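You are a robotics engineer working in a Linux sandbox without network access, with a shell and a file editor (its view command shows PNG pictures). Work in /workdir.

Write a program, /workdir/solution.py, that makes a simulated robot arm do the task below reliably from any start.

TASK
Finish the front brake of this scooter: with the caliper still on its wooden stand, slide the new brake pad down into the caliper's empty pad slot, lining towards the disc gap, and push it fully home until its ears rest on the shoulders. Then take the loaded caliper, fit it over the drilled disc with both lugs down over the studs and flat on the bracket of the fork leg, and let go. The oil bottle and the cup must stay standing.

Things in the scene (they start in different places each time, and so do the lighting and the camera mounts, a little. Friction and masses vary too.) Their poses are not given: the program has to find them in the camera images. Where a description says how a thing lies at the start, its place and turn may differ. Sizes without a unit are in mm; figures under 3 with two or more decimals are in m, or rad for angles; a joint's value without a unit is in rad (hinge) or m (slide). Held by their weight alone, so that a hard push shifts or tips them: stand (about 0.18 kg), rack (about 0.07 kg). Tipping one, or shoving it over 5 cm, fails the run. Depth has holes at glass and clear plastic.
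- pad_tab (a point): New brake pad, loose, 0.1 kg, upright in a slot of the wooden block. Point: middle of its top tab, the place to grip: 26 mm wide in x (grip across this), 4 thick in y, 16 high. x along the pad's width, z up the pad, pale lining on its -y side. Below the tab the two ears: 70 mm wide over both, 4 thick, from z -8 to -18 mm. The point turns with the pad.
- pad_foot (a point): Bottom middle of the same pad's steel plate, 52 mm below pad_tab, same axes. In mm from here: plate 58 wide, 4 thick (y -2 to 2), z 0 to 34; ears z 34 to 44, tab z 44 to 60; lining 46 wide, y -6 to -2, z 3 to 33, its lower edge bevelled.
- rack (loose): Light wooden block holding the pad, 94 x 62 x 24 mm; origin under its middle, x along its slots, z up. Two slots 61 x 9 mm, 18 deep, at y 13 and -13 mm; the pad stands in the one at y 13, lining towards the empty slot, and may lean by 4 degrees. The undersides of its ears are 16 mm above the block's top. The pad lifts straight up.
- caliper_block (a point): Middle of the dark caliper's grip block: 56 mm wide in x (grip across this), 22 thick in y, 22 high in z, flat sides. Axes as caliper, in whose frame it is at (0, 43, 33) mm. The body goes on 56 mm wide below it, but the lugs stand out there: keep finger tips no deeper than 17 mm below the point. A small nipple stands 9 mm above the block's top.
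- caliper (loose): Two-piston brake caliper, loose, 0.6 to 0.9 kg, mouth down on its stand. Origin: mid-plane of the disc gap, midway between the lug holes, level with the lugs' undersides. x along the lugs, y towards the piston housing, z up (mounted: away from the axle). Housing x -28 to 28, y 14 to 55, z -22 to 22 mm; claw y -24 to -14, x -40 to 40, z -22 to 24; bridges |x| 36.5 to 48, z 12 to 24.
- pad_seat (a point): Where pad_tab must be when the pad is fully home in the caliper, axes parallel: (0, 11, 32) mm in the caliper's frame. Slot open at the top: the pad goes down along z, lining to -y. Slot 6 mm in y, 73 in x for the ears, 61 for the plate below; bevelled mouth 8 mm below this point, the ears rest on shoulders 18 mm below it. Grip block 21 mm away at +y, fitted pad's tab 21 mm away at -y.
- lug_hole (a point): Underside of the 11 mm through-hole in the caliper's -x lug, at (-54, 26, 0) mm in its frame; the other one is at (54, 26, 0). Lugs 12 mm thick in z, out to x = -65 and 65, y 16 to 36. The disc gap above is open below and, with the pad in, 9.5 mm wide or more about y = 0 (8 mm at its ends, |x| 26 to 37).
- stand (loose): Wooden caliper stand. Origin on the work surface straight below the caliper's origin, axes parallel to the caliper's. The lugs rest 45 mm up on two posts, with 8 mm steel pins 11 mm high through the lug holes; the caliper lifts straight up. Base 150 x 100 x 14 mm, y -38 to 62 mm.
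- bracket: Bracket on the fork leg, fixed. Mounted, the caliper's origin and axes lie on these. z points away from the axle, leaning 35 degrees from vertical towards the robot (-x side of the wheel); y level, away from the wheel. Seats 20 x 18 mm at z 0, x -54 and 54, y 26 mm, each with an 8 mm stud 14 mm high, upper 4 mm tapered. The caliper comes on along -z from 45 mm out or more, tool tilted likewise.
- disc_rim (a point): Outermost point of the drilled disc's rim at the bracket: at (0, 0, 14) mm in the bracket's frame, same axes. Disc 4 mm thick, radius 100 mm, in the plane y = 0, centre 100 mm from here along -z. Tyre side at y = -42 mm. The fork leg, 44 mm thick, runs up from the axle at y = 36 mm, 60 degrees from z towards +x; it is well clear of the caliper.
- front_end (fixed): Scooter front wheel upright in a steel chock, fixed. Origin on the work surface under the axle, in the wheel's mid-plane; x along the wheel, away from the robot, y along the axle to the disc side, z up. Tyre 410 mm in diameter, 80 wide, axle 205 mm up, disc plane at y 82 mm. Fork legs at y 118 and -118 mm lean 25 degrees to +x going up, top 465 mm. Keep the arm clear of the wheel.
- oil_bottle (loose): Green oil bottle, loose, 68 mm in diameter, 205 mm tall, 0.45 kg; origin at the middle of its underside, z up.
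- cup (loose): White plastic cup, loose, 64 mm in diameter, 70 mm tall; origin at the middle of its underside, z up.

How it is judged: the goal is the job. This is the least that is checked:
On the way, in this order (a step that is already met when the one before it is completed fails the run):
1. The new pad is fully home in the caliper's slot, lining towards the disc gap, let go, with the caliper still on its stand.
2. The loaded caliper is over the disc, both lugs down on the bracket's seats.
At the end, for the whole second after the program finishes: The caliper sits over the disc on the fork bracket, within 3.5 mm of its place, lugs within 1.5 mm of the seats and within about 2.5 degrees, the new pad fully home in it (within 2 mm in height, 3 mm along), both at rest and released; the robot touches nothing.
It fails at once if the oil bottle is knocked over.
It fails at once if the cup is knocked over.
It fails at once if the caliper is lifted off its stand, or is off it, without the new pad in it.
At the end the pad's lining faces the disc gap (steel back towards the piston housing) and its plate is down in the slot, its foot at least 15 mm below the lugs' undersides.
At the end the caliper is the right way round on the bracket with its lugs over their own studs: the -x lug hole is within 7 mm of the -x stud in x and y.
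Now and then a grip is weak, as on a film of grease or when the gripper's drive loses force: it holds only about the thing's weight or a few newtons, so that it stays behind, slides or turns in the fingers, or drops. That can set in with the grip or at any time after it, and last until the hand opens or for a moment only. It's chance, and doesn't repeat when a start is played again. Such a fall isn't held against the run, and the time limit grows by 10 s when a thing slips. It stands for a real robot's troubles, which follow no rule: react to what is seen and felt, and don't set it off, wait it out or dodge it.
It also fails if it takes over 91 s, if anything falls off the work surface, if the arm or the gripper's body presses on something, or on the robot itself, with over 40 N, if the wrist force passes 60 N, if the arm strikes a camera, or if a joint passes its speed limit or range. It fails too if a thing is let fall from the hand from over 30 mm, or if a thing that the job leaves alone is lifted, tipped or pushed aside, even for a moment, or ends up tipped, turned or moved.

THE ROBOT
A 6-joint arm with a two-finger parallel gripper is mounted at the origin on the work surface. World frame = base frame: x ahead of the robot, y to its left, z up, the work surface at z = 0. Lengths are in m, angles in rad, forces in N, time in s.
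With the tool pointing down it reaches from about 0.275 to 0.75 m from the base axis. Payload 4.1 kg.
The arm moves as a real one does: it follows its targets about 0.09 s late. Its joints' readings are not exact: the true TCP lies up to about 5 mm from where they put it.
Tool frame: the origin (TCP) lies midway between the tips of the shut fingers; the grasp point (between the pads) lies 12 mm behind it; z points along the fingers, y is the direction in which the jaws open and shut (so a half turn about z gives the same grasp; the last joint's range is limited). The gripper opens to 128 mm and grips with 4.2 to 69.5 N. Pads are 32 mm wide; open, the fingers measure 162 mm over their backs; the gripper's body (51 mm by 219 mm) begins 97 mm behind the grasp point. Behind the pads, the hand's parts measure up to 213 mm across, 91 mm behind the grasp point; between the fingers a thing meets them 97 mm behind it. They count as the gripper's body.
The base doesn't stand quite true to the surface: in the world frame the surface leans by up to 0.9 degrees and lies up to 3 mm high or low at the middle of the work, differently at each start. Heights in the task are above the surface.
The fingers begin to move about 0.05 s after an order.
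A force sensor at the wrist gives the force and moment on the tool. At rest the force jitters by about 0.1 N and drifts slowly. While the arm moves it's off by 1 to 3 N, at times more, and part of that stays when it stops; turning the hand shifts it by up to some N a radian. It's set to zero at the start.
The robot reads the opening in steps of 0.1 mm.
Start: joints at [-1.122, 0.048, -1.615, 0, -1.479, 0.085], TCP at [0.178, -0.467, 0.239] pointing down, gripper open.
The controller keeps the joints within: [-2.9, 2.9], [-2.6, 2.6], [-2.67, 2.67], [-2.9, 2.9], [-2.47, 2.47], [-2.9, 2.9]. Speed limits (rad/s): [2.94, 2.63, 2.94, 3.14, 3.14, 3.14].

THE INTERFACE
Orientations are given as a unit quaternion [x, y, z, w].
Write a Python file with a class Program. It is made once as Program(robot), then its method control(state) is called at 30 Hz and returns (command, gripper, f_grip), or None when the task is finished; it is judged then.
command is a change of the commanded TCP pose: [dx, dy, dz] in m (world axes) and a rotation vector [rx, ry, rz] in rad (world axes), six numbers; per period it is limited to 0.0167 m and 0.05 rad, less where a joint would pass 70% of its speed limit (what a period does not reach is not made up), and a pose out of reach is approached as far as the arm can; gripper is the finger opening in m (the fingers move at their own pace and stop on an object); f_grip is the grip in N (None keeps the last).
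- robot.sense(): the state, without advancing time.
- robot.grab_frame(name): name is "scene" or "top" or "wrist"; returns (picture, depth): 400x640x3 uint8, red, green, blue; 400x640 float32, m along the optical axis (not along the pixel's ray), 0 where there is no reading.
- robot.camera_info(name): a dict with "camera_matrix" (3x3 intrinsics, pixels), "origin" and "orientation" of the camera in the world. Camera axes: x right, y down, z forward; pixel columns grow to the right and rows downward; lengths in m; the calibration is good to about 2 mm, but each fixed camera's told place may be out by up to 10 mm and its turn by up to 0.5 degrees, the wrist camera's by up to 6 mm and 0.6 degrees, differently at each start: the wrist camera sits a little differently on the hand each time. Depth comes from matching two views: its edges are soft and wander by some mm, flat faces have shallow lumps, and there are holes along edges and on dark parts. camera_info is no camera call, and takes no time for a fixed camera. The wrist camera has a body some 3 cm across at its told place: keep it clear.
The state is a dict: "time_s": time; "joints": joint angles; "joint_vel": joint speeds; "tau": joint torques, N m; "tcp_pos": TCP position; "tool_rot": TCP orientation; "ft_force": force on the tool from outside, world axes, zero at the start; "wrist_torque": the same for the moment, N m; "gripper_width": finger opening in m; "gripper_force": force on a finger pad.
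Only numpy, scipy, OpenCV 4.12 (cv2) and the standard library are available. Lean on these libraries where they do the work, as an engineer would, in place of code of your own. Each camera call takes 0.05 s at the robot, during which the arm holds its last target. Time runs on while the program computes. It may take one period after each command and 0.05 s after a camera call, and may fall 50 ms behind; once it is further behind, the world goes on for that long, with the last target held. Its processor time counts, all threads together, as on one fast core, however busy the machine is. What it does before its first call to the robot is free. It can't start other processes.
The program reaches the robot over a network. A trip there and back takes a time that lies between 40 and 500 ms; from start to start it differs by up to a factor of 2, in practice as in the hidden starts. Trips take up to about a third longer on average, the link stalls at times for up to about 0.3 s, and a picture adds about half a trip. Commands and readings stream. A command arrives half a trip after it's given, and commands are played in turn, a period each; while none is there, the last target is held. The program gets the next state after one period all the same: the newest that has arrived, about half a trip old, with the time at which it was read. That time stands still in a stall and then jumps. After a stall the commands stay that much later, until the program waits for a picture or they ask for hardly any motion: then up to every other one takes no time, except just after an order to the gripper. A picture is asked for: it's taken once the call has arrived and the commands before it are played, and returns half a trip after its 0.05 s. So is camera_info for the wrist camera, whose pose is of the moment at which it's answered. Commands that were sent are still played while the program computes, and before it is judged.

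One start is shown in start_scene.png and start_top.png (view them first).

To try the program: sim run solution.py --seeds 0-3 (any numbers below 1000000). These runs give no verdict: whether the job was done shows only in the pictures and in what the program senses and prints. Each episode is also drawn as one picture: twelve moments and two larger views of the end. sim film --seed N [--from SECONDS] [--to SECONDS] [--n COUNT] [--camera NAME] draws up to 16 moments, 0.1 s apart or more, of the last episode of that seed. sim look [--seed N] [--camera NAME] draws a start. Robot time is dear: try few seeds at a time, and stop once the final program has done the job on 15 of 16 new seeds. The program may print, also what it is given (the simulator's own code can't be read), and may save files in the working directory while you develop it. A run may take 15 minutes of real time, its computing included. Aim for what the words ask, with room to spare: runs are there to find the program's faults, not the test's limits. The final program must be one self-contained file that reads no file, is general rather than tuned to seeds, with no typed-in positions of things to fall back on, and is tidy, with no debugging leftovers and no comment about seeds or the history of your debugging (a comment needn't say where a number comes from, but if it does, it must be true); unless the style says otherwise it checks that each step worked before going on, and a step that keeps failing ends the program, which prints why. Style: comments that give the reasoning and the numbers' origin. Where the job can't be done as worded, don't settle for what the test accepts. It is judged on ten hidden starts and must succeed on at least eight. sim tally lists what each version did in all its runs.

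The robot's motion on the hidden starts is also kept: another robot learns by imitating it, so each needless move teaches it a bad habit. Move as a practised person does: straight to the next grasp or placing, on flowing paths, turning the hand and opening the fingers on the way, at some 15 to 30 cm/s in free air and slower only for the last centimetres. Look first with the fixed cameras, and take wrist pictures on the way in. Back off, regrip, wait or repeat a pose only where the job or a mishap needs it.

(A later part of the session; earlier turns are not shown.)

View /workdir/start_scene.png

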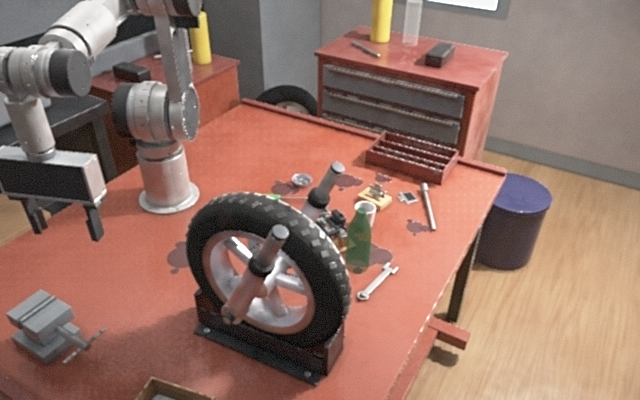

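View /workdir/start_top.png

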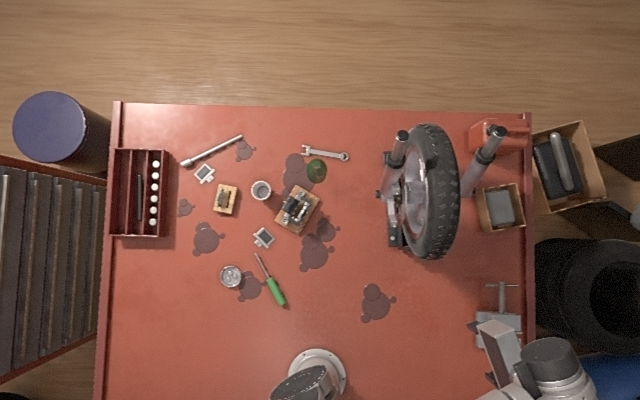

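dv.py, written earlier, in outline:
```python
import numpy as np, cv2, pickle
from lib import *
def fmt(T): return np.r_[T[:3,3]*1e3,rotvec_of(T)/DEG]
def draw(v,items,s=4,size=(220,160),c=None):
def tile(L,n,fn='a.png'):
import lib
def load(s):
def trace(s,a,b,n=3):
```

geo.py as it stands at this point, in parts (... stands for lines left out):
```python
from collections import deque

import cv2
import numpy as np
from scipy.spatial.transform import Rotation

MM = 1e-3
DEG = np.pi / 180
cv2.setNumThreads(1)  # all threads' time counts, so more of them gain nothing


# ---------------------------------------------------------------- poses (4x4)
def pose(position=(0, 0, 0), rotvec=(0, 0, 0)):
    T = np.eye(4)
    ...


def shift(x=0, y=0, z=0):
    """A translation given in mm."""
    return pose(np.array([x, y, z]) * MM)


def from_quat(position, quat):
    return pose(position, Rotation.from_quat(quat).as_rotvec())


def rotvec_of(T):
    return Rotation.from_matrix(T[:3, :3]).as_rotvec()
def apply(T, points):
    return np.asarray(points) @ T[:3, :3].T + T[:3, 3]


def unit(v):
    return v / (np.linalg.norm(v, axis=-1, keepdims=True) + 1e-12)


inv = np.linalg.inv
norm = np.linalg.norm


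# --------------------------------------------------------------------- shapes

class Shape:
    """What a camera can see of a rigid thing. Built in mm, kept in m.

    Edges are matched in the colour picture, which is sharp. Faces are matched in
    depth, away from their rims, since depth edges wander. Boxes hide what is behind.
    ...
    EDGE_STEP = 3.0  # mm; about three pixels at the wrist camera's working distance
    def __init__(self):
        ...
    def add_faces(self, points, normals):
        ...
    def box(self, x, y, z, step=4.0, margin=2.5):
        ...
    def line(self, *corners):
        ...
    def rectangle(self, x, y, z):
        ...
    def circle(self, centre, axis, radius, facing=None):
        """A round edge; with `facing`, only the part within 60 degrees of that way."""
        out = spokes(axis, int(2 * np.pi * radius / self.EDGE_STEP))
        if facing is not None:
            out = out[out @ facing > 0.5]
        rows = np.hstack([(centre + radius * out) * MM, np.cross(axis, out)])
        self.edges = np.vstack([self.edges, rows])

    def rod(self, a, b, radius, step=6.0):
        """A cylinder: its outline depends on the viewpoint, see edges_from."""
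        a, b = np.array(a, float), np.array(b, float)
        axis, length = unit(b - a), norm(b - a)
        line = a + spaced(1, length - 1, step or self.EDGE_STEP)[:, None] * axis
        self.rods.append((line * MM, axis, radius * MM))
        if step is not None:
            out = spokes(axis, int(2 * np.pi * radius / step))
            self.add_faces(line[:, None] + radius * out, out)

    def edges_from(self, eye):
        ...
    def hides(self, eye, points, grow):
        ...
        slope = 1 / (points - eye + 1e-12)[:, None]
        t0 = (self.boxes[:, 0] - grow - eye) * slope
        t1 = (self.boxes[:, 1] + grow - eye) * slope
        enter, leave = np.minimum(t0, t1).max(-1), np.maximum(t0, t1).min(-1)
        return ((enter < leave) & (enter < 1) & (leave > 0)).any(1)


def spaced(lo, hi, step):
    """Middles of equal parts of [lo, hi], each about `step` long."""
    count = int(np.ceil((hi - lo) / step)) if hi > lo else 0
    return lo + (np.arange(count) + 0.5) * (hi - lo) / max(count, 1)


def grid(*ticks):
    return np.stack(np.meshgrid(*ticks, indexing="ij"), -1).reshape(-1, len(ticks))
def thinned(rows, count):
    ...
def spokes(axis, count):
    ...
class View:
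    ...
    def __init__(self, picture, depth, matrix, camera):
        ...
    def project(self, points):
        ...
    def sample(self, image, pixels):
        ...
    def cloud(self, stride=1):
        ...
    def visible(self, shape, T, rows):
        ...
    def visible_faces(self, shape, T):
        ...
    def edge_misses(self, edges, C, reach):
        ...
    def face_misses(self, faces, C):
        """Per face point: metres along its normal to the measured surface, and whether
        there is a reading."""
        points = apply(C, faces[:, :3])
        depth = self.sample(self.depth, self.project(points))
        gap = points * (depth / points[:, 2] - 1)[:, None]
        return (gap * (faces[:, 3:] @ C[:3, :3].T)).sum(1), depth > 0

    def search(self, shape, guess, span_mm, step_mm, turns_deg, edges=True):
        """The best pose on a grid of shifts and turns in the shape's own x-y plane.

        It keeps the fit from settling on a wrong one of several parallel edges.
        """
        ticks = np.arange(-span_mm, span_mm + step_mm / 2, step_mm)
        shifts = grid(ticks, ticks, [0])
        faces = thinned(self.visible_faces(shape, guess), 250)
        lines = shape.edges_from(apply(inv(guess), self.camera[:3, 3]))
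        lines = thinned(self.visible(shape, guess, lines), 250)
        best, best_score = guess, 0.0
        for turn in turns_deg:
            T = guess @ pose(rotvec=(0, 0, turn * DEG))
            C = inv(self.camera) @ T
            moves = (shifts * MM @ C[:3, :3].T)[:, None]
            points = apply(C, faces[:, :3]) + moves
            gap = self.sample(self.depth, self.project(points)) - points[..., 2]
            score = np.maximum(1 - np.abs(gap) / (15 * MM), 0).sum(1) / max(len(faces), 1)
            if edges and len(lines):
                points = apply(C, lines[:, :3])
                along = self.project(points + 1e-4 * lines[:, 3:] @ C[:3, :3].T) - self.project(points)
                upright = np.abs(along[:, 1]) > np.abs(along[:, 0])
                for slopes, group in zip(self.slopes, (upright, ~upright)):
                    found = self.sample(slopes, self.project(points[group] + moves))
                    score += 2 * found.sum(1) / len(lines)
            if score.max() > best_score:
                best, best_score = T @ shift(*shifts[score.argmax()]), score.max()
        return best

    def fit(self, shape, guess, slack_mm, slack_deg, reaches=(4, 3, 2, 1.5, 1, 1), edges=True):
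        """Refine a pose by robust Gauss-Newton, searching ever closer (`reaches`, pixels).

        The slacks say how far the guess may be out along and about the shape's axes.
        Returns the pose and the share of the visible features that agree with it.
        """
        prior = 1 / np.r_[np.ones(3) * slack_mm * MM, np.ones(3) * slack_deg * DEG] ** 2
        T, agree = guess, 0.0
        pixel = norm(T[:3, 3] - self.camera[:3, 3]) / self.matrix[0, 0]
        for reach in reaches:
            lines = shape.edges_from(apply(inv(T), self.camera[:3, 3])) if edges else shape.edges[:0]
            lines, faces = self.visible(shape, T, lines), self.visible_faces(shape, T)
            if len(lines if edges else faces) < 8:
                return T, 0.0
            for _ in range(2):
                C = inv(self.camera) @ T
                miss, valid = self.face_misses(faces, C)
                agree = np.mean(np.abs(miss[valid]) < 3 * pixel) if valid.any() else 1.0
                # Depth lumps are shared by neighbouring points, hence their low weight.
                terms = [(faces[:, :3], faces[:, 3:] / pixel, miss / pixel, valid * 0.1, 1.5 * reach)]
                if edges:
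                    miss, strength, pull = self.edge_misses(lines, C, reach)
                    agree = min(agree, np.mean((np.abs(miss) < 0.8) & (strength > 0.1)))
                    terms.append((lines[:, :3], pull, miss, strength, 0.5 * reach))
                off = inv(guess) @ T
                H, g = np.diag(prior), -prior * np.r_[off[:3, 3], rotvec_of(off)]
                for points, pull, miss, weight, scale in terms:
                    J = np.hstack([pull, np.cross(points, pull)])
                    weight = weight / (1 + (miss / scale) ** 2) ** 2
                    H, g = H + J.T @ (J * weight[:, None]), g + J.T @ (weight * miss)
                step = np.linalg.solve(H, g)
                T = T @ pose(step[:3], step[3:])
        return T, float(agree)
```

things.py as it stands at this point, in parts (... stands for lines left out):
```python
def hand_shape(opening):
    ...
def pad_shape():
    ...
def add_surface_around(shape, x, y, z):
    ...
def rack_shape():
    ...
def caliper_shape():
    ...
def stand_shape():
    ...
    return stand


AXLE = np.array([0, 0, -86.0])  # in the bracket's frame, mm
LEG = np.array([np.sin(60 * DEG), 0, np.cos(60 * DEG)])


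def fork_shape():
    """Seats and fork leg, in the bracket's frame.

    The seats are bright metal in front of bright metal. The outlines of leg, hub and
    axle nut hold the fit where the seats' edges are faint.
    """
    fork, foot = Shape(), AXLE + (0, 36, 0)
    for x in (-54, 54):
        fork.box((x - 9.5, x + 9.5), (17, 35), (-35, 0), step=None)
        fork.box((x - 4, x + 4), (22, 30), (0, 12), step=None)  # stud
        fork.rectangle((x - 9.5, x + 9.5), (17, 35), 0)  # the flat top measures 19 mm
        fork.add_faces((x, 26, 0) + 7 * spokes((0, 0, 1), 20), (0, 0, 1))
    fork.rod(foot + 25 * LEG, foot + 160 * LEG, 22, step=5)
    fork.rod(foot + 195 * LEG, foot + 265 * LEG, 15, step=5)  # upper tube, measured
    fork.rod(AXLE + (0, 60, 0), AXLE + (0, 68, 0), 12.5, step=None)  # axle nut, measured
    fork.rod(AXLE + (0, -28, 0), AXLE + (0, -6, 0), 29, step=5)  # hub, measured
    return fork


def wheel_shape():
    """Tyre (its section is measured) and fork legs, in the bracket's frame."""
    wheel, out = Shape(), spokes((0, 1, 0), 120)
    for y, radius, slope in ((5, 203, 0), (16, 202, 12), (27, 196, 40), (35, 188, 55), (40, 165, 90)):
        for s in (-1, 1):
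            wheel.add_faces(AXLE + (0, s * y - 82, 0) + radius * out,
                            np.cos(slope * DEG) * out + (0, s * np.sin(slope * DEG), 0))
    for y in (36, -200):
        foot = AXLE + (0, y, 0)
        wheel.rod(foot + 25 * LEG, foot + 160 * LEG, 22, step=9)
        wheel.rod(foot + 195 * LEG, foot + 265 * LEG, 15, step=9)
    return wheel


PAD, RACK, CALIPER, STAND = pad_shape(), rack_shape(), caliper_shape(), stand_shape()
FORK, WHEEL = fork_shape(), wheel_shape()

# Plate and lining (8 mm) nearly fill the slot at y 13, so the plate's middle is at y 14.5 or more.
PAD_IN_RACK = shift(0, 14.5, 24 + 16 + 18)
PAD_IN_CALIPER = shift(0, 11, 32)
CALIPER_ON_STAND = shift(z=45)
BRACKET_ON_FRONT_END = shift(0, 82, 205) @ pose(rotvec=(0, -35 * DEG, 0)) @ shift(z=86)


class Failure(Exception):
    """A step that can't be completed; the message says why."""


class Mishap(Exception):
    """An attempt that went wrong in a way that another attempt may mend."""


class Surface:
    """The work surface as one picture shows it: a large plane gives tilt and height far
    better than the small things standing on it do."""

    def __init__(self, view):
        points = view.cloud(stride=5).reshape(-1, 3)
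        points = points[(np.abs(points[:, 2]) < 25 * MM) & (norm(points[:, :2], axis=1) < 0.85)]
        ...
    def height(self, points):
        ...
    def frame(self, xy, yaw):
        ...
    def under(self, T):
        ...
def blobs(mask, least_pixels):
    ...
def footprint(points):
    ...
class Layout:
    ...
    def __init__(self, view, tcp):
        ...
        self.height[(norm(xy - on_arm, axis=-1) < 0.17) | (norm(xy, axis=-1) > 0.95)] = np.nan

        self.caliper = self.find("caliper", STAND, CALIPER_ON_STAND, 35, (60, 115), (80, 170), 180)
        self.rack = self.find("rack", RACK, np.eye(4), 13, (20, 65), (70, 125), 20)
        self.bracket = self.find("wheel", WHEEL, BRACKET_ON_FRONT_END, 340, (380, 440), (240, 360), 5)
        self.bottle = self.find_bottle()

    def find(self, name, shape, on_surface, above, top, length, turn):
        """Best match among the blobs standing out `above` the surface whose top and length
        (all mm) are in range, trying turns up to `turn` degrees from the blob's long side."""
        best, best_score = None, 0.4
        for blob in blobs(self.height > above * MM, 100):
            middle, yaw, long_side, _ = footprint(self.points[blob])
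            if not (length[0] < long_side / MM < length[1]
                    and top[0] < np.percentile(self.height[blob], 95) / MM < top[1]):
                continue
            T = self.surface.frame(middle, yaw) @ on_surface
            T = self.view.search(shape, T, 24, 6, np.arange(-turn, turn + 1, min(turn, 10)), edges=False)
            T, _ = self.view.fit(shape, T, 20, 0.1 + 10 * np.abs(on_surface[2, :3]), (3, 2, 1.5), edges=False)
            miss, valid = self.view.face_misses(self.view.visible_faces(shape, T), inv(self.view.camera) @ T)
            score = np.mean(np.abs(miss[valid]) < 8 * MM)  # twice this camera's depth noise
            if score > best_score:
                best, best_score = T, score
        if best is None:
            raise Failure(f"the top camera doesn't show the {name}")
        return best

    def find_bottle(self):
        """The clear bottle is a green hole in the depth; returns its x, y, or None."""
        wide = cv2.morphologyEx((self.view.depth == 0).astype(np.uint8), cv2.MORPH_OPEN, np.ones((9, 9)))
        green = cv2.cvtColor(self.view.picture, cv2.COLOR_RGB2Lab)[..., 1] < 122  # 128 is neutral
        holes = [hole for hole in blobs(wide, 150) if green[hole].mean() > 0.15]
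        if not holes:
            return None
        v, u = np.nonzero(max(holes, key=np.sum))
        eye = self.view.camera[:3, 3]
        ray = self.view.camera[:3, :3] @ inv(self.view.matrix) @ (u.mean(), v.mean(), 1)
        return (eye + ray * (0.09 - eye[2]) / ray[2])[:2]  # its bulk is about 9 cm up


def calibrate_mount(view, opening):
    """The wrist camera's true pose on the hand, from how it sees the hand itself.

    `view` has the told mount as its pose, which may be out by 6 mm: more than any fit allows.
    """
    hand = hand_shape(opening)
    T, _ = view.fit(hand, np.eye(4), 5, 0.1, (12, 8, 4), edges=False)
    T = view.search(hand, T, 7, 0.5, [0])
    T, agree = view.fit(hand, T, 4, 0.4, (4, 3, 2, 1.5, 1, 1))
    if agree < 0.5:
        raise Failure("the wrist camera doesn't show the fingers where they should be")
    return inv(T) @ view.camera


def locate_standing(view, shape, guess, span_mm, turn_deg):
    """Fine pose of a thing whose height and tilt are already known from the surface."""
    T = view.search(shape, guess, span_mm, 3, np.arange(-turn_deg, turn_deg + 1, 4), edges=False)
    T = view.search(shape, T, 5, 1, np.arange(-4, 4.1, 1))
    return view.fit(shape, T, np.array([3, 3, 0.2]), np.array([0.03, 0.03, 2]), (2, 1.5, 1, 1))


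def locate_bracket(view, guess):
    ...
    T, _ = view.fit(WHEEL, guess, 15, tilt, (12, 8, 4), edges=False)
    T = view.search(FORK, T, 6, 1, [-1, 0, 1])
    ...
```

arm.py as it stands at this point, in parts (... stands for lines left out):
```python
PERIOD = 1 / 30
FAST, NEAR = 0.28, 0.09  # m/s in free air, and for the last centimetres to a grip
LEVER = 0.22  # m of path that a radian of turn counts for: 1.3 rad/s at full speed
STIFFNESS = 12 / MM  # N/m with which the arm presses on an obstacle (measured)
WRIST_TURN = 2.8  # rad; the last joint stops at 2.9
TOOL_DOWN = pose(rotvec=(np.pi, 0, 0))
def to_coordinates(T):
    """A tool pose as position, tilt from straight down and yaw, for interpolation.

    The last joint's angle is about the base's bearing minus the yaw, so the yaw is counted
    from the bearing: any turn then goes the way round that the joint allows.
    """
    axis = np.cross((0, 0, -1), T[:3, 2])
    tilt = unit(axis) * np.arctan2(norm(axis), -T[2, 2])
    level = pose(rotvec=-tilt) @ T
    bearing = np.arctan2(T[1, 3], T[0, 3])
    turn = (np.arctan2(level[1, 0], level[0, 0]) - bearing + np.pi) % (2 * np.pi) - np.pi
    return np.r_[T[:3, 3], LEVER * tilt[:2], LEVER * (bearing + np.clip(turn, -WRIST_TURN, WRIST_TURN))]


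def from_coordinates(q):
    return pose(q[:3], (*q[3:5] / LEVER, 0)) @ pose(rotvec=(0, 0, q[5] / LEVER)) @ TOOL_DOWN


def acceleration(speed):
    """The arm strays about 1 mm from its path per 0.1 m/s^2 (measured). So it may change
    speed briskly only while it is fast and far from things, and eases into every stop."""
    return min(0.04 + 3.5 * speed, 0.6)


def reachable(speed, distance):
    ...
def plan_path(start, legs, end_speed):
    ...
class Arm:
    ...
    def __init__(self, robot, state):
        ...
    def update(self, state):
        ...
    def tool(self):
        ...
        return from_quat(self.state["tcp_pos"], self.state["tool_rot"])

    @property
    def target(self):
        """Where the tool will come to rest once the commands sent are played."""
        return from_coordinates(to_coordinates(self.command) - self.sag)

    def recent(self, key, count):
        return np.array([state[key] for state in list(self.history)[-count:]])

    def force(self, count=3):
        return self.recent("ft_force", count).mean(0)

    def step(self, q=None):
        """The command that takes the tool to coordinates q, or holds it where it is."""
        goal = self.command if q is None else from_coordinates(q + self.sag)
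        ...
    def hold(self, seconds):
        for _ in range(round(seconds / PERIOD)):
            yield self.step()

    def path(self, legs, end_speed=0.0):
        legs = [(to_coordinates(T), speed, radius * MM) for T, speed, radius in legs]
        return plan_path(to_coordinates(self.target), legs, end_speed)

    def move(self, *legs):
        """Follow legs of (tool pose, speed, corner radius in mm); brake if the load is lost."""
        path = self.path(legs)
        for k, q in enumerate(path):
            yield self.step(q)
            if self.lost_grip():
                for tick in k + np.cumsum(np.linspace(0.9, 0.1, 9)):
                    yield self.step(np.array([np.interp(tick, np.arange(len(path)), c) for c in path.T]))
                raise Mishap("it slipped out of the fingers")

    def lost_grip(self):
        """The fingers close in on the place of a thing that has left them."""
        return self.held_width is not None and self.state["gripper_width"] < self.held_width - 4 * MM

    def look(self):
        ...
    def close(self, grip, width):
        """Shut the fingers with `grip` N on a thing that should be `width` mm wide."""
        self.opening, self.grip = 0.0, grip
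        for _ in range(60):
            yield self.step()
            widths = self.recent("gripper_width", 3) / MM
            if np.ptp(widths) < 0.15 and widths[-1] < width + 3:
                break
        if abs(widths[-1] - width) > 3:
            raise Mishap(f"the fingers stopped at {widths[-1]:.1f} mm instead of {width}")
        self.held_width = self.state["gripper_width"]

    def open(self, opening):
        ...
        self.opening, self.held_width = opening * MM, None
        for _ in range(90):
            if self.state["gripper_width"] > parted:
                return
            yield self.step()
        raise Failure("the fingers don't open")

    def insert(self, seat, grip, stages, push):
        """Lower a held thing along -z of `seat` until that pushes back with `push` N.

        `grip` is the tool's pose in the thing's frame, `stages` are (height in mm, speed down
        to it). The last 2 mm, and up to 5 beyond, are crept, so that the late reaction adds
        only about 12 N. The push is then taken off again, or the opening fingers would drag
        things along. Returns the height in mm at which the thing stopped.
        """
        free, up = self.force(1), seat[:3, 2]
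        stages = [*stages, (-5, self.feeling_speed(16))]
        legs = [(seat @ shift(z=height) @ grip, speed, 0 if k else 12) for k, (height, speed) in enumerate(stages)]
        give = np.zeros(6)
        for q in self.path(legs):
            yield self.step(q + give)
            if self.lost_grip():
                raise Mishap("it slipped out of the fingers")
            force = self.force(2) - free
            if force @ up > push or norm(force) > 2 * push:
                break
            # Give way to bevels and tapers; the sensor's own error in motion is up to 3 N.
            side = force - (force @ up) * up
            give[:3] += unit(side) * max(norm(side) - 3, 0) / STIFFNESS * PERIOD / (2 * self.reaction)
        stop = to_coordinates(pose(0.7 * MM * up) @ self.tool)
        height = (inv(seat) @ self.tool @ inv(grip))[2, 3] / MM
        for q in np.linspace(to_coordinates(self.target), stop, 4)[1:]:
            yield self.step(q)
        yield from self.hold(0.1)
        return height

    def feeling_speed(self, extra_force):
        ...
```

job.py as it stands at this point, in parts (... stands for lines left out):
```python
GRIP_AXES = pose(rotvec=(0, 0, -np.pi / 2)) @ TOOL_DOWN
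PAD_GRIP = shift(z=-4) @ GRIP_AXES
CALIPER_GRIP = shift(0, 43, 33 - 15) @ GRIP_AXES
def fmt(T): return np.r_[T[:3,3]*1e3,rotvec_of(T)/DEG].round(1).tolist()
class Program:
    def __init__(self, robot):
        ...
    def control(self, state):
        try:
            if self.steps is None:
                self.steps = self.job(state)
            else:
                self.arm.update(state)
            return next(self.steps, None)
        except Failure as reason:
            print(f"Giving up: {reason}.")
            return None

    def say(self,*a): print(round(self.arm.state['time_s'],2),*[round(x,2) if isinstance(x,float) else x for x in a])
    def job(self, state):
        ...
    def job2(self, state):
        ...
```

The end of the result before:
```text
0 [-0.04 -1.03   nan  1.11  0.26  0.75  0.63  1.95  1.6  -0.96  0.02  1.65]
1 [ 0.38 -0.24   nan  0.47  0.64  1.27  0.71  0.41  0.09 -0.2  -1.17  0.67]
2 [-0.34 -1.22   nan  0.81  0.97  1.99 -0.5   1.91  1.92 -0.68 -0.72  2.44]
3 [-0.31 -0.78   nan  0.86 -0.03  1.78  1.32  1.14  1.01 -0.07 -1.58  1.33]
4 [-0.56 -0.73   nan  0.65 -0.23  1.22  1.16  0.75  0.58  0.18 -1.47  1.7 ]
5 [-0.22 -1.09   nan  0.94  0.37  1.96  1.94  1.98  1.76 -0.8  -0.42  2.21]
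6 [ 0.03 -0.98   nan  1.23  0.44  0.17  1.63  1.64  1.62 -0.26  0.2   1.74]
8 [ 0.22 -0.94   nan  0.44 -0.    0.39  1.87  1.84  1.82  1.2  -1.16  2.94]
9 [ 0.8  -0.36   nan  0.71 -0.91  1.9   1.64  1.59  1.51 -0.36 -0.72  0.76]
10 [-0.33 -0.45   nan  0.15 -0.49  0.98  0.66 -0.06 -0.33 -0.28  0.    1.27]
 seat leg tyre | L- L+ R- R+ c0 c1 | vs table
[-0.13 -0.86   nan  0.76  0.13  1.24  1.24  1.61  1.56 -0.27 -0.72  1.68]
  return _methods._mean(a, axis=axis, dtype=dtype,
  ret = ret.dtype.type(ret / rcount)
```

```bash
cd /workdir; python3 - <<'E'
def sub(s,a,b):
    assert a in s,a
    return s.replace(a,b)
s=open('geo.py').read()
s='''"""Finish a scooter's front brake: new pad into the caliper, caliper onto the fork.

Both fits have 1 to 1.5 mm of play, while cameras and joint readings are out by 5 to 20 mm.
So the top camera only aims the hand. Just before each fit one wrist picture shows both the
held part and its place; models of the two are fitted to it, and the errors they share drop
out of the short move that remains. The wrist force tells when a part is home, and the next
picture confirms it.
"""

'''+s
s=sub(s,'''    def search(self''','''    def rank(self, shape, poses):
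        """Many poses sorted by how well they explain the depth, best first.

        A face point scores if it is met, costs if the camera sees through it, and is
        neutral if something is in front, so no test for hidden points is needed.
        """
        faces, scores = thinned(shape.faces, 400), []
        for C in np.array_split(inv(self.camera) @ poses, len(poses) // 200 + 1):
            turn = C[:, :3, :3].transpose(0, 2, 1)
            points = faces[:, :3] @ turn + C[:, None, :3, 3]
            facing = np.maximum(-(faces[:, 3:] @ turn @ unit(C[:, :3, 3])[..., None])[..., 0], 0)
            depth = self.sample(self.depth, self.project(points))
            gap = (depth - points[..., 2]) / (10 * MM)
            scores.append((facing * np.maximum(1 - np.abs(gap), -1.0 * (gap > 0))).sum(1))
        return poses[np.argsort(-np.concatenate(scores))]

    def search(self''')
s=sub(s,"np.abs(miss[valid]) < 3 * pixel","np.abs(miss[valid]) < 5 * MM")
s=sub(s,'''def from_quat(''','''def turn(x=0, y=0, z=0):
    """A rotation given in degrees: about x first, then y, then z."""
    return pose(rotvec=Rotation.from_euler("xyz", (x, y, z), degrees=True).as_rotvec())


def from_quat(''')
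s=s.replace("turn = C[:, :3, :3]","axes = C[:, :3, :3]").replace("@ turn + C","@ axes + C").replace("@ turn @ unit","@ axes @ unit")
s=sub(s,'''        for turn in turns_deg:
            T = guess @ pose(rotvec=(0, 0, turn * DEG))''','''        for angle in turns_deg:
            T = guess @ turn(z=angle)''')
s=sub(s,'''

def spaced(''','''
    def distance(self, points):
        """From the boxes to the nearest of the points; negative if one is inside."""
        out = np.maximum(self.boxes[:, 0] - points[:, None], points[:, None] - self.boxes[:, 1])
        return (norm(np.maximum(out, 0), axis=-1) + np.minimum(out.max(-1), 0)).min()


def spaced(''')
s=sub(s,'''        line = a + spaced(1, length - 1, step or self.EDGE_STEP)[:, None] * axis
        self.rods.append((line * MM, axis, radius * MM))
        if step is not None:
            out = spokes(axis, int(2 * np.pi * radius / step))
            self.add_faces(line[:, None] + radius * out, out)
''','''        line = a + spaced(1, length - 1, step)[:, None] * axis
        self.rods.append((line * MM, axis, radius * MM))
        out = spokes(axis, int(2 * np.pi * radius / step))
        # Depth is smoothed, which flattens a rod by about 0.5 mm (measured on the fork leg).
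        self.add_faces(line[:, None] + (radius - 0.5) * out, out)
''').replace("radius, step=6.0","radius, step=5.0")
s=sub(s,'''inv = np.linalg.inv
norm = np.linalg.norm


''','').replace("import numpy as np\n","import numpy as np\nfrom numpy.linalg import inv, norm\n")
open('geo.py','w').write(s)

s=open('things.py').read()
a=s.index('def fork_shape'); b=s.index('def wheel_shape')
s=s[:a]+'''def fork_shape():
    """Seats, disc and fork leg, in the bracket's frame.

    The seats are bright metal in front of bright metal. The disc's rim, the leg's outline
    and its dark collar hold the fit where the seats' edges are faint.
    """
    fork, foot = Shape(), AXLE + (0, 36, 0)
    for x in (-54, 54):
        flat = (x - 9, x + 9), (17.8, 34.2)  # measured: the seat without its rounded rim
        fork.box(*flat, (-35, 0), step=None)
        fork.rectangle(*flat, 0)
        fork.box((x - 4, x + 4), (22, 30), (0, 12), step=None)  # stud
        fork.add_faces((x, 26, 0) + 7 * spokes((0, 0, 1), 20), (0, 0, 1))
    fork.rod(foot + 25 * LEG, foot + 160 * LEG, 22)
    fork.rod(foot + 195 * LEG, foot + 265 * LEG, 15)  # upper tube, measured
    for along in (166, 186.7):  # the collar's ends, measured
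        fork.circle(foot + along * LEG, LEG, 24.5, facing=np.cross(LEG, (0, 1, 0)))
    for y in (-2, 2):
        fork.circle(AXLE + (0, y, 0), (0, 1, 0), 100, facing=(0, 0, 1))
    return fork


'''+s[b:]
s=sub(s,'''PAD, RACK, CALIPER, STAND =''','''def front_end_points():
    """Points all over the front end for clearance checks, in the bracket's frame."""
    rest = Shape()
    rest.rod(AXLE, AXLE + (0, 58, 0), 24)  # the leg's foot, measured
    rest.rod(AXLE + (0, 58, 0), AXLE + (0, 73, 0), 13)  # axle nut, measured
    rest.box((-64, -44), (17, 35), (-35, 14), step=6)  # the seat that stands free, with its stud
    return np.vstack([rest.faces, WHEEL.faces, FORK.edges])[:, :3]


def hand_bulk():
    """What may run into things above the fingers, in the tool frame."""
    bulk = Shape()
    bulk.box((-26, 26), (-110, 110), (-190, -103), step=None)  # the gripper's body
    bulk.box((48, 92), (-4, 40), (-214, -170), step=None)  # the camera, with its mount's error
    bulk.box((-42, 42), (-42, 42), (-340, -190), step=None)  # flange and wrist joint,
    bulk.box((-90, 90), (-55, 55), (-445, -340), step=None)  # estimated from pictures
    return bulk


PAD, RACK, CALIPER, STAND =''')
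s=sub(s,"FORK, WHEEL = fork_shape(), wheel_shape()","FORK, WHEEL, FRONT_END, HAND_BULK = fork_shape(), wheel_shape(), front_end_points(), hand_bulk()")
s=sub(s,"so the plate's middle is at y 14.5 or more.","so the plate's middle is near y 14.5.")
s=sub(s,"CALIPER_ON_STAND = shift","BLOCK_IN_CALIPER = shift(0, 43, 33)\nCALIPER_ON_STAND = shift")
s=sub(s,"pose(rotvec=(0, -35 * DEG, 0))","turn(y=-35)")
s=sub(s,'''class Surface:''','''# ------------------------------------------------------------- finding things

class Surface:''')
s=sub(s,"top, length, turn):","top, length, swing):").replace("up to `turn` degrees","up to `swing` degrees").replace("np.arange(-turn, turn + 1, min(turn, 10))","np.arange(-swing, swing + 1, min(swing, 10))")
s=sub(s,'''            T, _ = self.view.fit(shape, T, 20, 0.1 + 10 * np.abs(on_surface[2, :3]), (3, 2, 1.5), edges=False)
''','''            about_vertical = 0.1 + 10 * np.abs(on_surface[2, :3])
            T, _ = self.view.fit(shape, T, 20, about_vertical, (3, 2, 1.5), edges=False)
''')
a=s.index('        wide = cv2'); b=s.index('        eye = self.view.camera[:3, 3]')
s=s[:a]+'''        # It is 20 pixels wide; the holes along depth edges are much narrower.
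        wide = cv2.morphologyEx((self.view.depth == 0).astype(np.uint8), cv2.MORPH_OPEN, np.ones((11, 11)))
        redness = cv2.cvtColor(self.view.picture, cv2.COLOR_RGB2Lab)[..., 1]
        holes = blobs(wide > 0, 250)
        if not holes:
            return None
        v, u = np.nonzero(min(holes, key=lambda hole: np.percentile(redness[hole], 10)))
'''+s[b:]
s=sub(s,'''

def calibrate_mount''','''
    def correct(self, rough, fine, surface):
        """Move everything by the error that the wrist camera found for one thing, and stand
        it on the surface seen there: the top camera's error is nearly the same all over."""
        error = pose((*(fine - rough)[:2, 3], 0))
        self.rack = surface.under(error @ self.rack)
        self.caliper = surface.under(error @ self.caliper) @ CALIPER_ON_STAND
        self.bracket = surface.under(error @ self.front_end) @ BRACKET_ON_FRONT_END
        if self.bottle is not None:
            self.bottle = self.bottle + error[:2, 3]

    @property
    def front_end(self):
        return self.bracket @ inv(BRACKET_ON_FRONT_END)

    def clearance(self, tool):
        """Distance from the hand at this pose to the front end."""
        return HAND_BULK.distance(apply(inv(tool) @ self.bracket, FRONT_END))

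    def away_from_wheel(self, T, least):
        """The pose, moved sideways if it is nearer than `least` mm to the wheel's mid-plane."""
        lack = least * MM - (inv(self.front_end) @ T)[1, 3]
        return pose(max(lack, 0) * self.front_end[:3, 1]) @ T

    def around_bottle(self, a, b):
        """A waypoint, in a list, if the way from a to b passes the bottle too closely."""
        if self.bottle is None:
            return []
        room = 0.12  # the bottle's radius, half a pad, and 5 cm for errors and the rounded corner
        way = (b - a)[:2, 3]
        share = (self.bottle - a[:2, 3]) @ way / (way @ way + 1e-9)
        aside = a[:2, 3] + share * way - self.bottle
        if not 0 < share < 1 or norm(aside) > room:
            return []
        return [pose((*(room - norm(aside)) * unit(aside), 0)) @ between(a, b, share)]


def calibrate_mount''')
a=s.index('def locate_standing')
s=s[:a]+'''# Share of a shape's features that must agree with the picture. Right fits measured 0.7 to 1;
# glints and shadows hide the rest.
FOUND = 0.55
CLOSE_IN = (2, 1.5, 1, 1)  # reaches for a fit that starts from a grid search


def locate_standing(view, name, shape, guess):
    """Fine pose of a thing whose height and tilt are already known from the surface."""
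    T = view.search(shape, guess, 30, 3, np.arange(-12, 13, 4), edges=False)
    T = view.search(shape, T, 5, 1, np.arange(-4, 5))
    T, agree = view.fit(shape, T, np.array([3, 3, 0.2]), np.array([0.03, 0.03, 2]), CLOSE_IN)
    if agree < FOUND:
        raise Mishap(f"the wrist camera doesn't show the {name}")
    return T


def locate_bracket(view, guess):
    """The surface gives the bracket's height and pitch, so it is sought in its x-y plane."""
    T = view.search(FORK, guess, 12, 1, np.arange(-3, 3.1, 0.5))
    T, agree = view.fit(FORK, T, 4, np.array([0.5, 0.2, 1]), (2, *CLOSE_IN))
    if agree < FOUND:
        raise Mishap("the wrist camera doesn't show the bracket")
    return T


def locate_pad(view, guess, heights, slack_deg):
    """The pad at one of `heights` (mm along its z) from the guess, or None.

    It is too thin for depth to find, so fits start from each height in turn.
    """
    best, best_agree = None, FOUND
    for height in heights:
        T, agree = view.fit(PAD, guess @ shift(z=height), np.array([1, 2, 2]),
                            np.array([slack_deg, 0.3, 0.7]), (3, *CLOSE_IN))
        if agree > best_agree:
            best, best_agree = T, agree + 0.1  # earlier heights are likelier: beat them clearly
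    return best


def best_caliper(view, poses, tries):
    """Fit the caliper from the `tries` best of many poses; None if no fit holds."""
    best, best_agree = None, FOUND
    for T in view.rank(CALIPER, poses)[:tries]:
        T, _ = view.fit(CALIPER, T, 8, 10, (8, 5, 3), edges=False)
        T = view.search(CALIPER, T, 7, 1, np.arange(-6, 7, 1.5))
        T, agree = view.fit(CALIPER, T, 3, 3, (2, *CLOSE_IN))
        if agree > best_agree:
            best, best_agree = T, agree
    return best


def combinations(shifts, turns):
    """Every shift (mm) with every turn (degrees), as an array of poses."""
    shifts, turns = np.array([shift(*s) for s in shifts]), np.array([turn(*t) for t in turns])
    return (shifts[:, None] @ turns).reshape(-1, 4, 4)


# A caliper that gives in the fingers slides along them and swings, claw down, about its block.
SLIPS = BLOCK_IN_CALIPER @ combinations(grid([-8, 0, 8], range(-12, 13, 6), range(-18, 7, 6)),
                                        grid(range(-10, 61, 10), [0], [0])) @ inv(BLOCK_IN_CALIPER)
# A fallen one may lie any way about its middle.
FALLS = combinations(grid([-10, 0, 10], [-10, 0, 10], [-26, -14]),
                     grid(range(-120, 121, 30), [-25, 0, 25], range(0, 360, 15))) @ shift(0, -18, -5)


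def locate_caliper(view, guess):
    return best_caliper(view, guess @ SLIPS, 1)


def locate_fallen_caliper(view, front_end):
    """Search the grey heaps on the work surface, outside the wheel's chock."""
    points = view.cloud()
    height = Surface(view).height(points) / MM
    grey = norm(cv2.cvtColor(view.picture, cv2.COLOR_RGB2Lab)[..., 1:] - 128.0, axis=-1) < 18
    beside_chock = (apply(inv(front_end), points)[..., 1] > 60 * MM) & (height > 16) & (height < 140)
    heaps = [points[blob] for blob in blobs(grey & beside_chock, 600)]
    poses = [pose(heap.mean(0)) @ FALLS for heap in heaps if 80 < footprint(heap)[2] / MM < 170]
    return best_caliper(view, np.vstack(poses), 8) if poses else None
'''
open('things.py','w').write(s)

s=open('arm.py').read()
s=sub(s,'''    turn = (np.arctan2''','''    yaw = (np.arctan2''').replace("np.clip(turn,","np.clip(yaw,")
s=sub(s,'''def acceleration(''','''def between(a, b, share):
    return from_coordinates((1 - share) * to_coordinates(a) + share * to_coordinates(b))


def acceleration(''')
s=sub(s,'''    def move(self, *legs):
        """Follow legs of (tool pose, speed, corner radius in mm); brake if the load is lost."""
        path = self.path(legs)
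        for k, q in enumerate(path):
''','''    def move(self, *legs, opening=None):
        """Follow legs of (tool pose, speed, corner radius in mm); brake if the load is lost.

        The fingers go to `opening` (mm) on the way, once they are 5 mm clear of the start.
        """
        path = self.path(legs)
        for k, q in enumerate(path):
            if opening and (norm(q - path[0]) > 5 * MM or k == len(path) - 1):
                self.opening = opening * MM
''')
s=sub(s,'''        return self.held_width is not None and self''','''        return self.holding and self''')
s=sub(s,'''    def recent(''','''    @property
    def holding(self):
        return self.held_width is not None

    def recent(''')
s=sub(s,'''                raise Mishap("it slipped out of the fingers")

    def lost''','''                self.report_loss()

    def report_loss(self):
        self.opening, self.held_width = self.held_width + 10 * MM, None
        raise Mishap("it slipped out of the fingers")

    def lost''')
s=sub(s,'''            if self.lost_grip():
                raise Mishap("it slipped out of the fingers")''','''            if self.lost_grip():
                self.report_loss()''')
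s=sub(s,'''        self.held_width = self.state["gripper_width"]
''','''        if self.state["gripper_force"] < 0.7 * grip:
            raise Mishap(f"the fingers press with only {self.state['gripper_force']:.0f} N")
        self.held_width = self.state["gripper_width"]
''')
a=s.index('    def open('); b=s.index('    def insert(')
s=s[:a]+'''    def release(self, width):
        """Open 10 mm wider than a thing `width` mm wide, and wait until it is free."""
        self.opening, self.held_width = (width + 10) * MM, None
        for _ in range(90):
            if self.state["gripper_width"] > (width + 1) * MM:
                return
            yield self.step()
        raise Failure("the fingers don't open")

'''+s[b:]
s=sub(s,'''to it). The last 2 mm, and up to 5 beyond, are crept, so that the late reaction adds
        only about 12 N. The push''','''to it). From there on, up to 6 mm past the seat, it creeps, so that the late reaction
        adds only about 16 N. The push''').replace("(-5, self.feeling","(-6, self.feeling").replace("def force(self, count=3)","def force(self, count)")
open('arm.py','w').write(s)
E
cat > job.py <<'E'


# -------------------------------------------------------------------- the job

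ATTEMPTS = 4  # per step; more would not fit into the time allowed
TAB_WIDTH, BLOCK_WIDTH = 26, 56  # mm
MARGIN = 20  # mm by which the fingers open wider than what they go for
PAD_FORCE = 30  # N: ample for 0.1 kg, and a pad that jams slides in the fingers
CALIPER_FORCE = 65  # N: its weight hangs to one side of the block and twists the grip

# Jaws across a thing's x, camera on its -y side: from there it sees the lining of the held
# pad, and the claw, bridges and lugs of the held caliper.
GRIP_AXES = turn(z=-90) @ TOOL_DOWN


def pad_grip(lean):
    """The tool in the pad's frame, leaning `lean` degrees towards +y.

    The tips stay 4 mm above the ears. In the caliper the 32 mm fingers have 40 mm between
    the fitted pad's tab and the block; leaning, they are set back and up to stay centred.
    """
    return shift(0, -lean / 8, -4 + lean / 10) @ turn(x=-lean) @ GRIP_AXES


def caliper_grip(lean):
    """The tool in the caliper's frame: tips 15 mm past the block's middle (17 are allowed)."""
    return BLOCK_IN_CALIPER @ turn(x=-lean) @ shift(z=-15) @ GRIP_AXES


def tilt_of(T):
    """Degrees by which a frame's z is off the vertical line."""
    return np.arccos(min(abs(T[2, 2]), 1)) / DEG


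def raised(thing, height):
    """A thing lifted by `height` mm: along its pins or studs, or straight up if it has toppled."""
    return thing @ shift(z=height) if thing[2, 2] > np.cos(45 * DEG) else shift(z=height) @ thing


class Program:
    def __init__(self, robot):
        self.robot, self.steps, self.arm, self.layout = robot, None, None, None
        self.grip = None  # the tool's pose in the frame of the thing held last
        self.pad_at_slot = False  # whether the pad has been brought down to the caliper
        self.caliper = None  # its pose as the last picture showed it; None once it is disturbed

    def control(self, state):
        try:
            if self.steps is None:
                self.steps = self.job(state)
            else:
                self.arm.update(state)
            return next(self.steps, None)
        except Failure as reason:
            print(f"Giving up: {reason}.")
            return None

    def job(self, state):
        info = self.robot.camera_info("top")
        camera = from_quat(info["origin"], info["orientation"])
        top = View(*self.robot.grab_frame("top"), info["camera_matrix"], camera)
        self.layout = Layout(top, state["tcp_pos"])
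        self.arm = Arm(self.robot, self.robot.sense())
        yield from self.attempt("fitting the pad", self.fit_pad)
        yield from self.attempt("mounting the caliper", self.mount_caliper)
        print("Done: the caliper is on the bracket, with the new pad home in it.")

    def attempt(self, name, step):
        """Each step carries on from wherever a mishap has left things."""
        for _ in range(ATTEMPTS):
            try:
                return (yield from step())
            except Mishap as reason:
                print(f"Mishap at {self.arm.state['time_s']:.1f} s while {name}: {reason}.")
        raise Failure(f"{name} went wrong {ATTEMPTS} times")

    def choose_grip(self, thing, grip_at, most_lean):
        """The most upright grip that keeps the hand 15 mm from the front end on its way down.

        The stand can be so near the wheel that the gripper's long body or the camera would
        come down on the fork. The jaws are flat, so the hand may lean away about their axis.
        """
        grips = sorted(map(grip_at, range(0, most_lean + 1, 4)), key=lambda grip: (thing @ grip)[2, 2])
        rooms = []
        for grip in grips:
            rooms.append(min(self.layout.clearance(raised(thing, h) @ grip) for h in (0, 40, 80)))
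            if rooms[-1] > 15 * MM:
                break
        grip = grips[np.argmax(rooms)]
        if max(rooms) < 0 or (thing @ grip)[2, 2] > -np.cos(55 * DEG):
            raise Failure("the hand can't get at the caliper where it lies")
        return grip

    # The pad

    def fit_pad(self):
        arm = self.arm
        if not arm.holding and not self.pad_at_slot:
            pad = yield from self.look_at_rack()
            yield from self.take_pad(pad)
        if arm.holding:
            yield from self.insert_pad()
        yield from arm.release(TAB_WIDTH)
        # This picture, on the way to the grip block, also serves for taking the caliper.
        view = yield from self.look_at_caliper(self.layout.caliper)
        pad, proud = self.pad_in_caliper(view)
        if proud > 1.5:
            yield from self.take_pad(pad)
            raise Mishap(f"it stands {proud:.1f} mm proud")

    def look_at_rack(self):
        """Stop 6 cm above the tab, set back so that the fingers don't hide it; find the pad."""
        arm, layout = self.arm, self.layout
        yield from arm.release(TAB_WIDTH)
        above = layout.rack @ PAD_IN_RACK @ shift(0, 8, 60) @ GRIP_AXES
        legs = [(above, FAST, 0)]
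        if (inv(layout.front_end) @ arm.target)[1, 3] < 0:
            # From the wheel's far side, pass 13 cm in front of the tyre.
            via = between(arm.target, above, 1 / 3)
            via[:2, 3] = (layout.front_end @ shift(-205 - 130, 40))[:2, 3]
            legs.insert(0, (via, FAST, 150))
        yield from arm.move(*legs, opening=TAB_WIDTH + MARGIN)

        view = yield from arm.look()
        surface = Surface(view)
        rack = locate_standing(view, "rack", RACK, surface.under(layout.rack))
        rack = view.rank(RACK, np.array([rack, rack @ turn(z=180)]))[0]  # too fine for the top camera
        layout.correct(layout.rack, rack, surface)
        layout.rack = rack
        pad = locate_pad(view, rack @ PAD_IN_RACK, [0], slack_deg=2)
        if pad is None:
            raise Mishap("the pad doesn't stand in its rack")
        return pad

    def take_pad(self, pad):
        # Leaning by more than 20 degrees, the fingers would not fit beside the grip block.
        self.grip = self.choose_grip(self.layout.caliper @ PAD_IN_CALIPER, pad_grip, 20)
        yield from self.arm.move((raised(pad, 30) @ self.grip, FAST, 15), (pad @ self.grip, NEAR, 0),
                                 opening=TAB_WIDTH + MARGIN)
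        yield from self.arm.close(PAD_FORCE, TAB_WIDTH)

    def insert_pad(self):
        arm, layout = self.arm, self.layout
        # 85 mm above its seat the pad's foot is 110 mm up, over the nipple (98) and the cup (70).
        above = layout.caliper @ PAD_IN_CALIPER @ shift(0, 8, 85) @ self.grip
        pad = arm.target @ inv(self.grip)
        climb = (above - arm.target)[2, 3] / MM
        out, top = raised(pad, min(climb, 22)) @ self.grip, shift(z=climb) @ arm.target
        detour = [(via, FAST, 80) for via in layout.around_bottle(top, above)]
        yield from arm.move((out, NEAR, 3), (top, FAST, 50), *detour, (above, FAST, 0))

        view = yield from arm.look()
        pad = locate_pad(view, arm.tool @ inv(self.grip), [0, -4, -8], slack_deg=3)
        if pad is None:
            raise Mishap("the wrist camera doesn't show the pad in the fingers")
        self.grip = inv(pad) @ arm.tool
        view.blockers.append((PAD, pad))
        surface = Surface(view)
        caliper = locate_standing(view, "caliper", CALIPER, surface.under(layout.caliper) @ CALIPER_ON_STAND)
        layout.correct(layout.caliper, caliper, surface)
        layout.caliper, self.pad_at_slot = caliper, True

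        # The foot meets the slot's mouth 44 mm above the seat: feel the way through that.
        stages = [(62, FAST), (45.5, NEAR), (38, arm.feeling_speed(40)), (1.5, 0.04)]
        height = yield from arm.insert(caliper @ PAD_IN_CALIPER, self.grip, stages, push=6)
        # Within 10 mm the ears are in the slot and it is safe to let go: the pad may just have
        # slid down in the fingers, and the next picture tells.
        if height > 10:
            raise Mishap(f"it stuck {height:.0f} mm above its seat")

    def pad_in_caliper(self, view):
        """The new pad's pose in the picture, and by how many mm it stands above its seat."""
        seat = self.caliper @ PAD_IN_CALIPER
        view.blockers.append((CALIPER, self.caliper))
        pad = locate_pad(view, seat, [0, 5, 10], slack_deg=1)
        if pad is None:
            pad = locate_pad(view, seat, range(15, 45, 5), slack_deg=3)
        if pad is None:
            self.caliper = None
            raise Mishap("the wrist camera doesn't show the pad in its slot")
        return pad, (inv(seat) @ pad)[2, 3] / MM

    # The caliper

    def mount_caliper(self):
        arm = self.arm
        if not arm.holding:
            if self.caliper is None:
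                view = yield from self.find_caliper_again()
                if self.is_finished(view):
                    return
            yield from self.take_caliper()
        yield from self.seat_caliper()
        yield from arm.release(BLOCK_WIDTH)
        view = yield from self.look_at_bracket()
        if self.caliper is None or not self.is_finished(view):
            raise Mishap("it doesn't sit on the bracket with the pad home")

    def look_at_caliper(self, guess):
        """Stop 4 cm short of the grip, which is above the nipple, and find the caliper."""
        arm = self.arm
        above = raised(guess, 40) @ self.choose_grip(guess, caliper_grip, 48)
        legs = [(above, FAST, 0)]
        climb = (above - arm.target)[2, 3] / MM
        if climb > 10:  # out from beside the block first
            legs.insert(0, (shift(z=climb - 6) @ arm.target, NEAR, 15))
        yield from arm.move(*legs, opening=BLOCK_WIDTH + MARGIN)
        view = yield from arm.look()
        self.caliper = locate_caliper(view, guess)
        if self.caliper is None:
            raise Mishap("the wrist camera doesn't show the caliper")
        return view

    def take_caliper(self):
        caliper, self.caliper = self.caliper, None
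        self.grip = self.choose_grip(caliper, caliper_grip, 48)
        yield from self.arm.move((raised(caliper, 32) @ self.grip, NEAR, 6), (caliper @ self.grip, NEAR, 0))
        yield from self.arm.close(CALIPER_FORCE, BLOCK_WIDTH)

    def seat_caliper(self):
        arm, layout = self.arm, self.layout
        # 55 mm out the caliper clears disc and studs; 80 mm to the side, where it comes from
        # anyway, the camera sees the seats past it.
        beside = layout.bracket @ shift(0, 80, 55) @ caliper_grip(0)
        caliper = arm.target @ inv(self.grip)
        if self.at_bracket():
            depth = 55 - (inv(layout.bracket) @ caliper)[2, 3] / MM
            legs = [(pose(max(depth, 0) * MM * layout.bracket[:3, 2]) @ arm.target, NEAR, 12)]
        else:
            off_pins = raised(caliper, 35) @ self.grip
            legs = [(off_pins, NEAR, 15), (self.climb_point(off_pins, beside), FAST, 100)]
        yield from arm.move(*legs, (beside, FAST, 0))

        view = yield from arm.look()
        view.blockers.append((CALIPER, self.held_caliper(view)))
        layout.bracket = locate_bracket(view, layout.bracket)

        # The disc enters the gap 36 mm out, with over 2 mm to spare on each side. The studs'
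        # tips meet the lugs 14 mm out: feel the way from there.
        stages = [(55, FAST), (38, NEAR), (15.5, 0.03), (1, arm.feeling_speed(34))]
        height = yield from arm.insert(layout.bracket, self.grip, stages, push=9)
        if abs(height) > 2:  # stuck, or it has moved in the fingers since the picture
            view = yield from arm.look()
            if not self.is_seated(self.held_caliper(view)):
                raise Mishap(f"it stopped {height:.0f} mm above the seats")

    def held_caliper(self, view):
        caliper = locate_caliper(view, self.arm.tool @ inv(self.grip))
        if caliper is None:
            raise Mishap("the wrist camera doesn't show the caliper in the fingers")
        self.grip = inv(caliper) @ self.arm.tool
        return caliper

    def climb_point(self, low, high):
        """Waypoint between the work surface and the bracket: the height is gained or lost
        well to the side of the axle nut, which reaches 15 cm from the wheel's mid-plane."""
        via = self.layout.away_from_wheel(between(low, high, 0.25), 270)
        via[2, 3] = high[2, 3] - 40 * MM
        return via

    def at_bracket(self):
        return norm((inv(self.layout.bracket @ caliper_grip(0)) @ self.arm.target)[:3, 3]) < 0.11

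    def look_at_bracket(self):
        """Draw the open hand back along the studs, to 7 cm from the grip, and look."""
        arm, bracket = self.arm, self.layout.bracket
        back = 70 * MM - (inv(bracket) @ arm.target)[2, 3] + caliper_grip(0)[2, 3]
        yield from arm.move((pose(back * bracket[:3, 2]) @ arm.target, FAST, 0), opening=BLOCK_WIDTH + MARGIN)
        view = yield from arm.look()
        self.caliper = locate_caliper(view, bracket)
        return view

    def find_caliper_again(self):
        """After a slip it may be on the bracket, back on its stand, or on the work surface."""
        arm, layout = self.arm, self.layout
        yield from arm.release(BLOCK_WIDTH)
        if self.at_bracket():
            view = yield from self.look_at_bracket()
            if self.caliper is not None:
                return view
        # With the finger tips higher than the bottle, the camera sees 80 by 35 cm of the surface.
        overview = layout.front_end @ GRIP_AXES
        overview[:3, 3] = *arm.target[:2, 3], 0.24
        overview = layout.away_from_wheel(overview, 270)
        if arm.target[2, 3] > overview[2, 3]:
            first = layout.away_from_wheel(arm.target, 270)
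        else:
            first = shift(z=min(60, (overview - arm.target)[2, 3] / MM)) @ arm.target
        yield from arm.move((first, FAST, 30), (overview, FAST, 0), opening=BLOCK_WIDTH + MARGIN)
        caliper = locate_fallen_caliper((yield from arm.look()), layout.front_end)
        if caliper is None:
            raise Failure("the caliper has fallen where the wrist camera doesn't find it")
        return (yield from self.look_at_caliper(caliper))

    def is_seated(self, caliper):
        """On the sloping seats it slides 1.5 mm until the studs hold it, and the two pictures
        compared differ by up to 2 mm more. A lug on top of a stud would be 14 mm high."""
        off = inv(self.layout.bracket) @ caliper
        return norm(off[:2, 3]) < 5 * MM and abs(off[2, 3]) < 2 * MM and tilt_of(off) < 2

    def is_finished(self, view):
        _, proud = self.pad_in_caliper(view)
        return proud < 1.5 and self.is_seated(self.caliper)
E
cat >> devtail.py <<'E'
def fmt(T): return np.r_[T[:3,3]*1e3,rotvec_of(T)/DEG].round(1).tolist()
_ins=Arm.insert
def _insert(self,seat,grip,*a,**k):
    h=yield from _ins(self,seat,grip,*a,**k); print('  t %.1f stop height %.1f'%(self.state['time_s'],h),'grip',fmt(grip@inv(GRIP_AXES))); return h
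Arm.insert=_insert
_pic=_P.pad_in_caliper
def _pad_in(self,view):
    r=_pic(self,view); o=inv(self.layout.bracket)@self.caliper
    print('  proud %.1f'%r[1], 'caliper on bracket %s'%fmt(o) if norm(o[:3,3])<.1 else '')
    if norm(o[:3,3])<.1:
        B={}
        for i,n,T,ag in _LOG['fits']:
            if i: B[i,n]=max(B.get((i,n),0),ag)
        print('  agree',' '.join('%s%d:%.2f'%(n[:3],i,a) for (i,n),a in B.items()))
    return r
_P.pad_in_caliper=_pad_in
E
cat geo.py things.py arm.py job.py > lib.py
cat > t13.py <<'E'
from dv import *
import time
for s in range(11):
    L=load(s); l=Layout(View(*L['views'][0][0]),np.array([.178,-.467,.239])); o=[]
    for i,n,T,ag in L['fits']:
        if i<2: continue
        a,st=L['views'][i]; v=View(*a); v.blockers=[(hand_shape(st['gripper_width']),from_quat(st['tcp_pos'],st['tool_rot']))]
        A=[]; f=v.fit
        def fit(*a,**k): r=f(*a,**k); A.append(r[1]); return r
        v.fit=fit; t=time.process_time()
        if n=='PAD': R=locate_pad(v,T@shift(0,.5,-3*(i==4)+3*(i==3)),[0] if i==2 else [0,-4,-8] if i==3 else [0,5,10],2)
        elif n=='CALIPER' and i>3: R=locate_caliper(v,T@BLOCK_IN_CALIPER@shift(2,3,8)@turn(x=-23)@inv(BLOCK_IN_CALIPER))
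        elif n=='CALIPER': l.correct(l.caliper,T,Surface(v)); R=locate_fallen_caliper(v,l.front_end)
        elif n=='FORK': v.blockers.append((CALIPER,[f[2] for f in L['fits'] if f[0]==i][0])); R=locate_bracket(v,l.bracket)
        elif n=='RACK': R=v.rank(RACK,np.array([T@turn(z=180),T]))[0]; A=[0]
        o.append('%s%d %s %.2f %.2fs'%(n[:3],i,None if R is None else fmt(inv(T)@R)[:4].round(1),max(A) if n=='PAD' else A[-1] if A else -1,time.process_time()-t))
    print(s,l.bottle,' | '.join(o[:5]),'\n    ',' | '.join(o[5:]))
E
OMP_NUM_THREADS=1 python3 t13.py
```

```text
Traceback (most recent call last):
  File "/workdir/t13.py", line 1, in <module>
    from dv import *
  File "/workdir/dv.py", line 2, in <module>
    from lib import *
  File "/workdir/lib.py", line 473, in <module>
    FORK, WHEEL, FRONT_END, HAND_BULK = fork_shape(), wheel_shape(), front_end_points(), hand_bulk()
                                                                     ~~~~~~~~~~~~~~~~^^
  File "/workdir/lib.py", line 459, in front_end_points
    return np.vstack([rest.faces, WHEEL.faces, FORK.edges])[:, :3]
                                  ^^^^^
NameError: name 'WHEEL' is not defined
```

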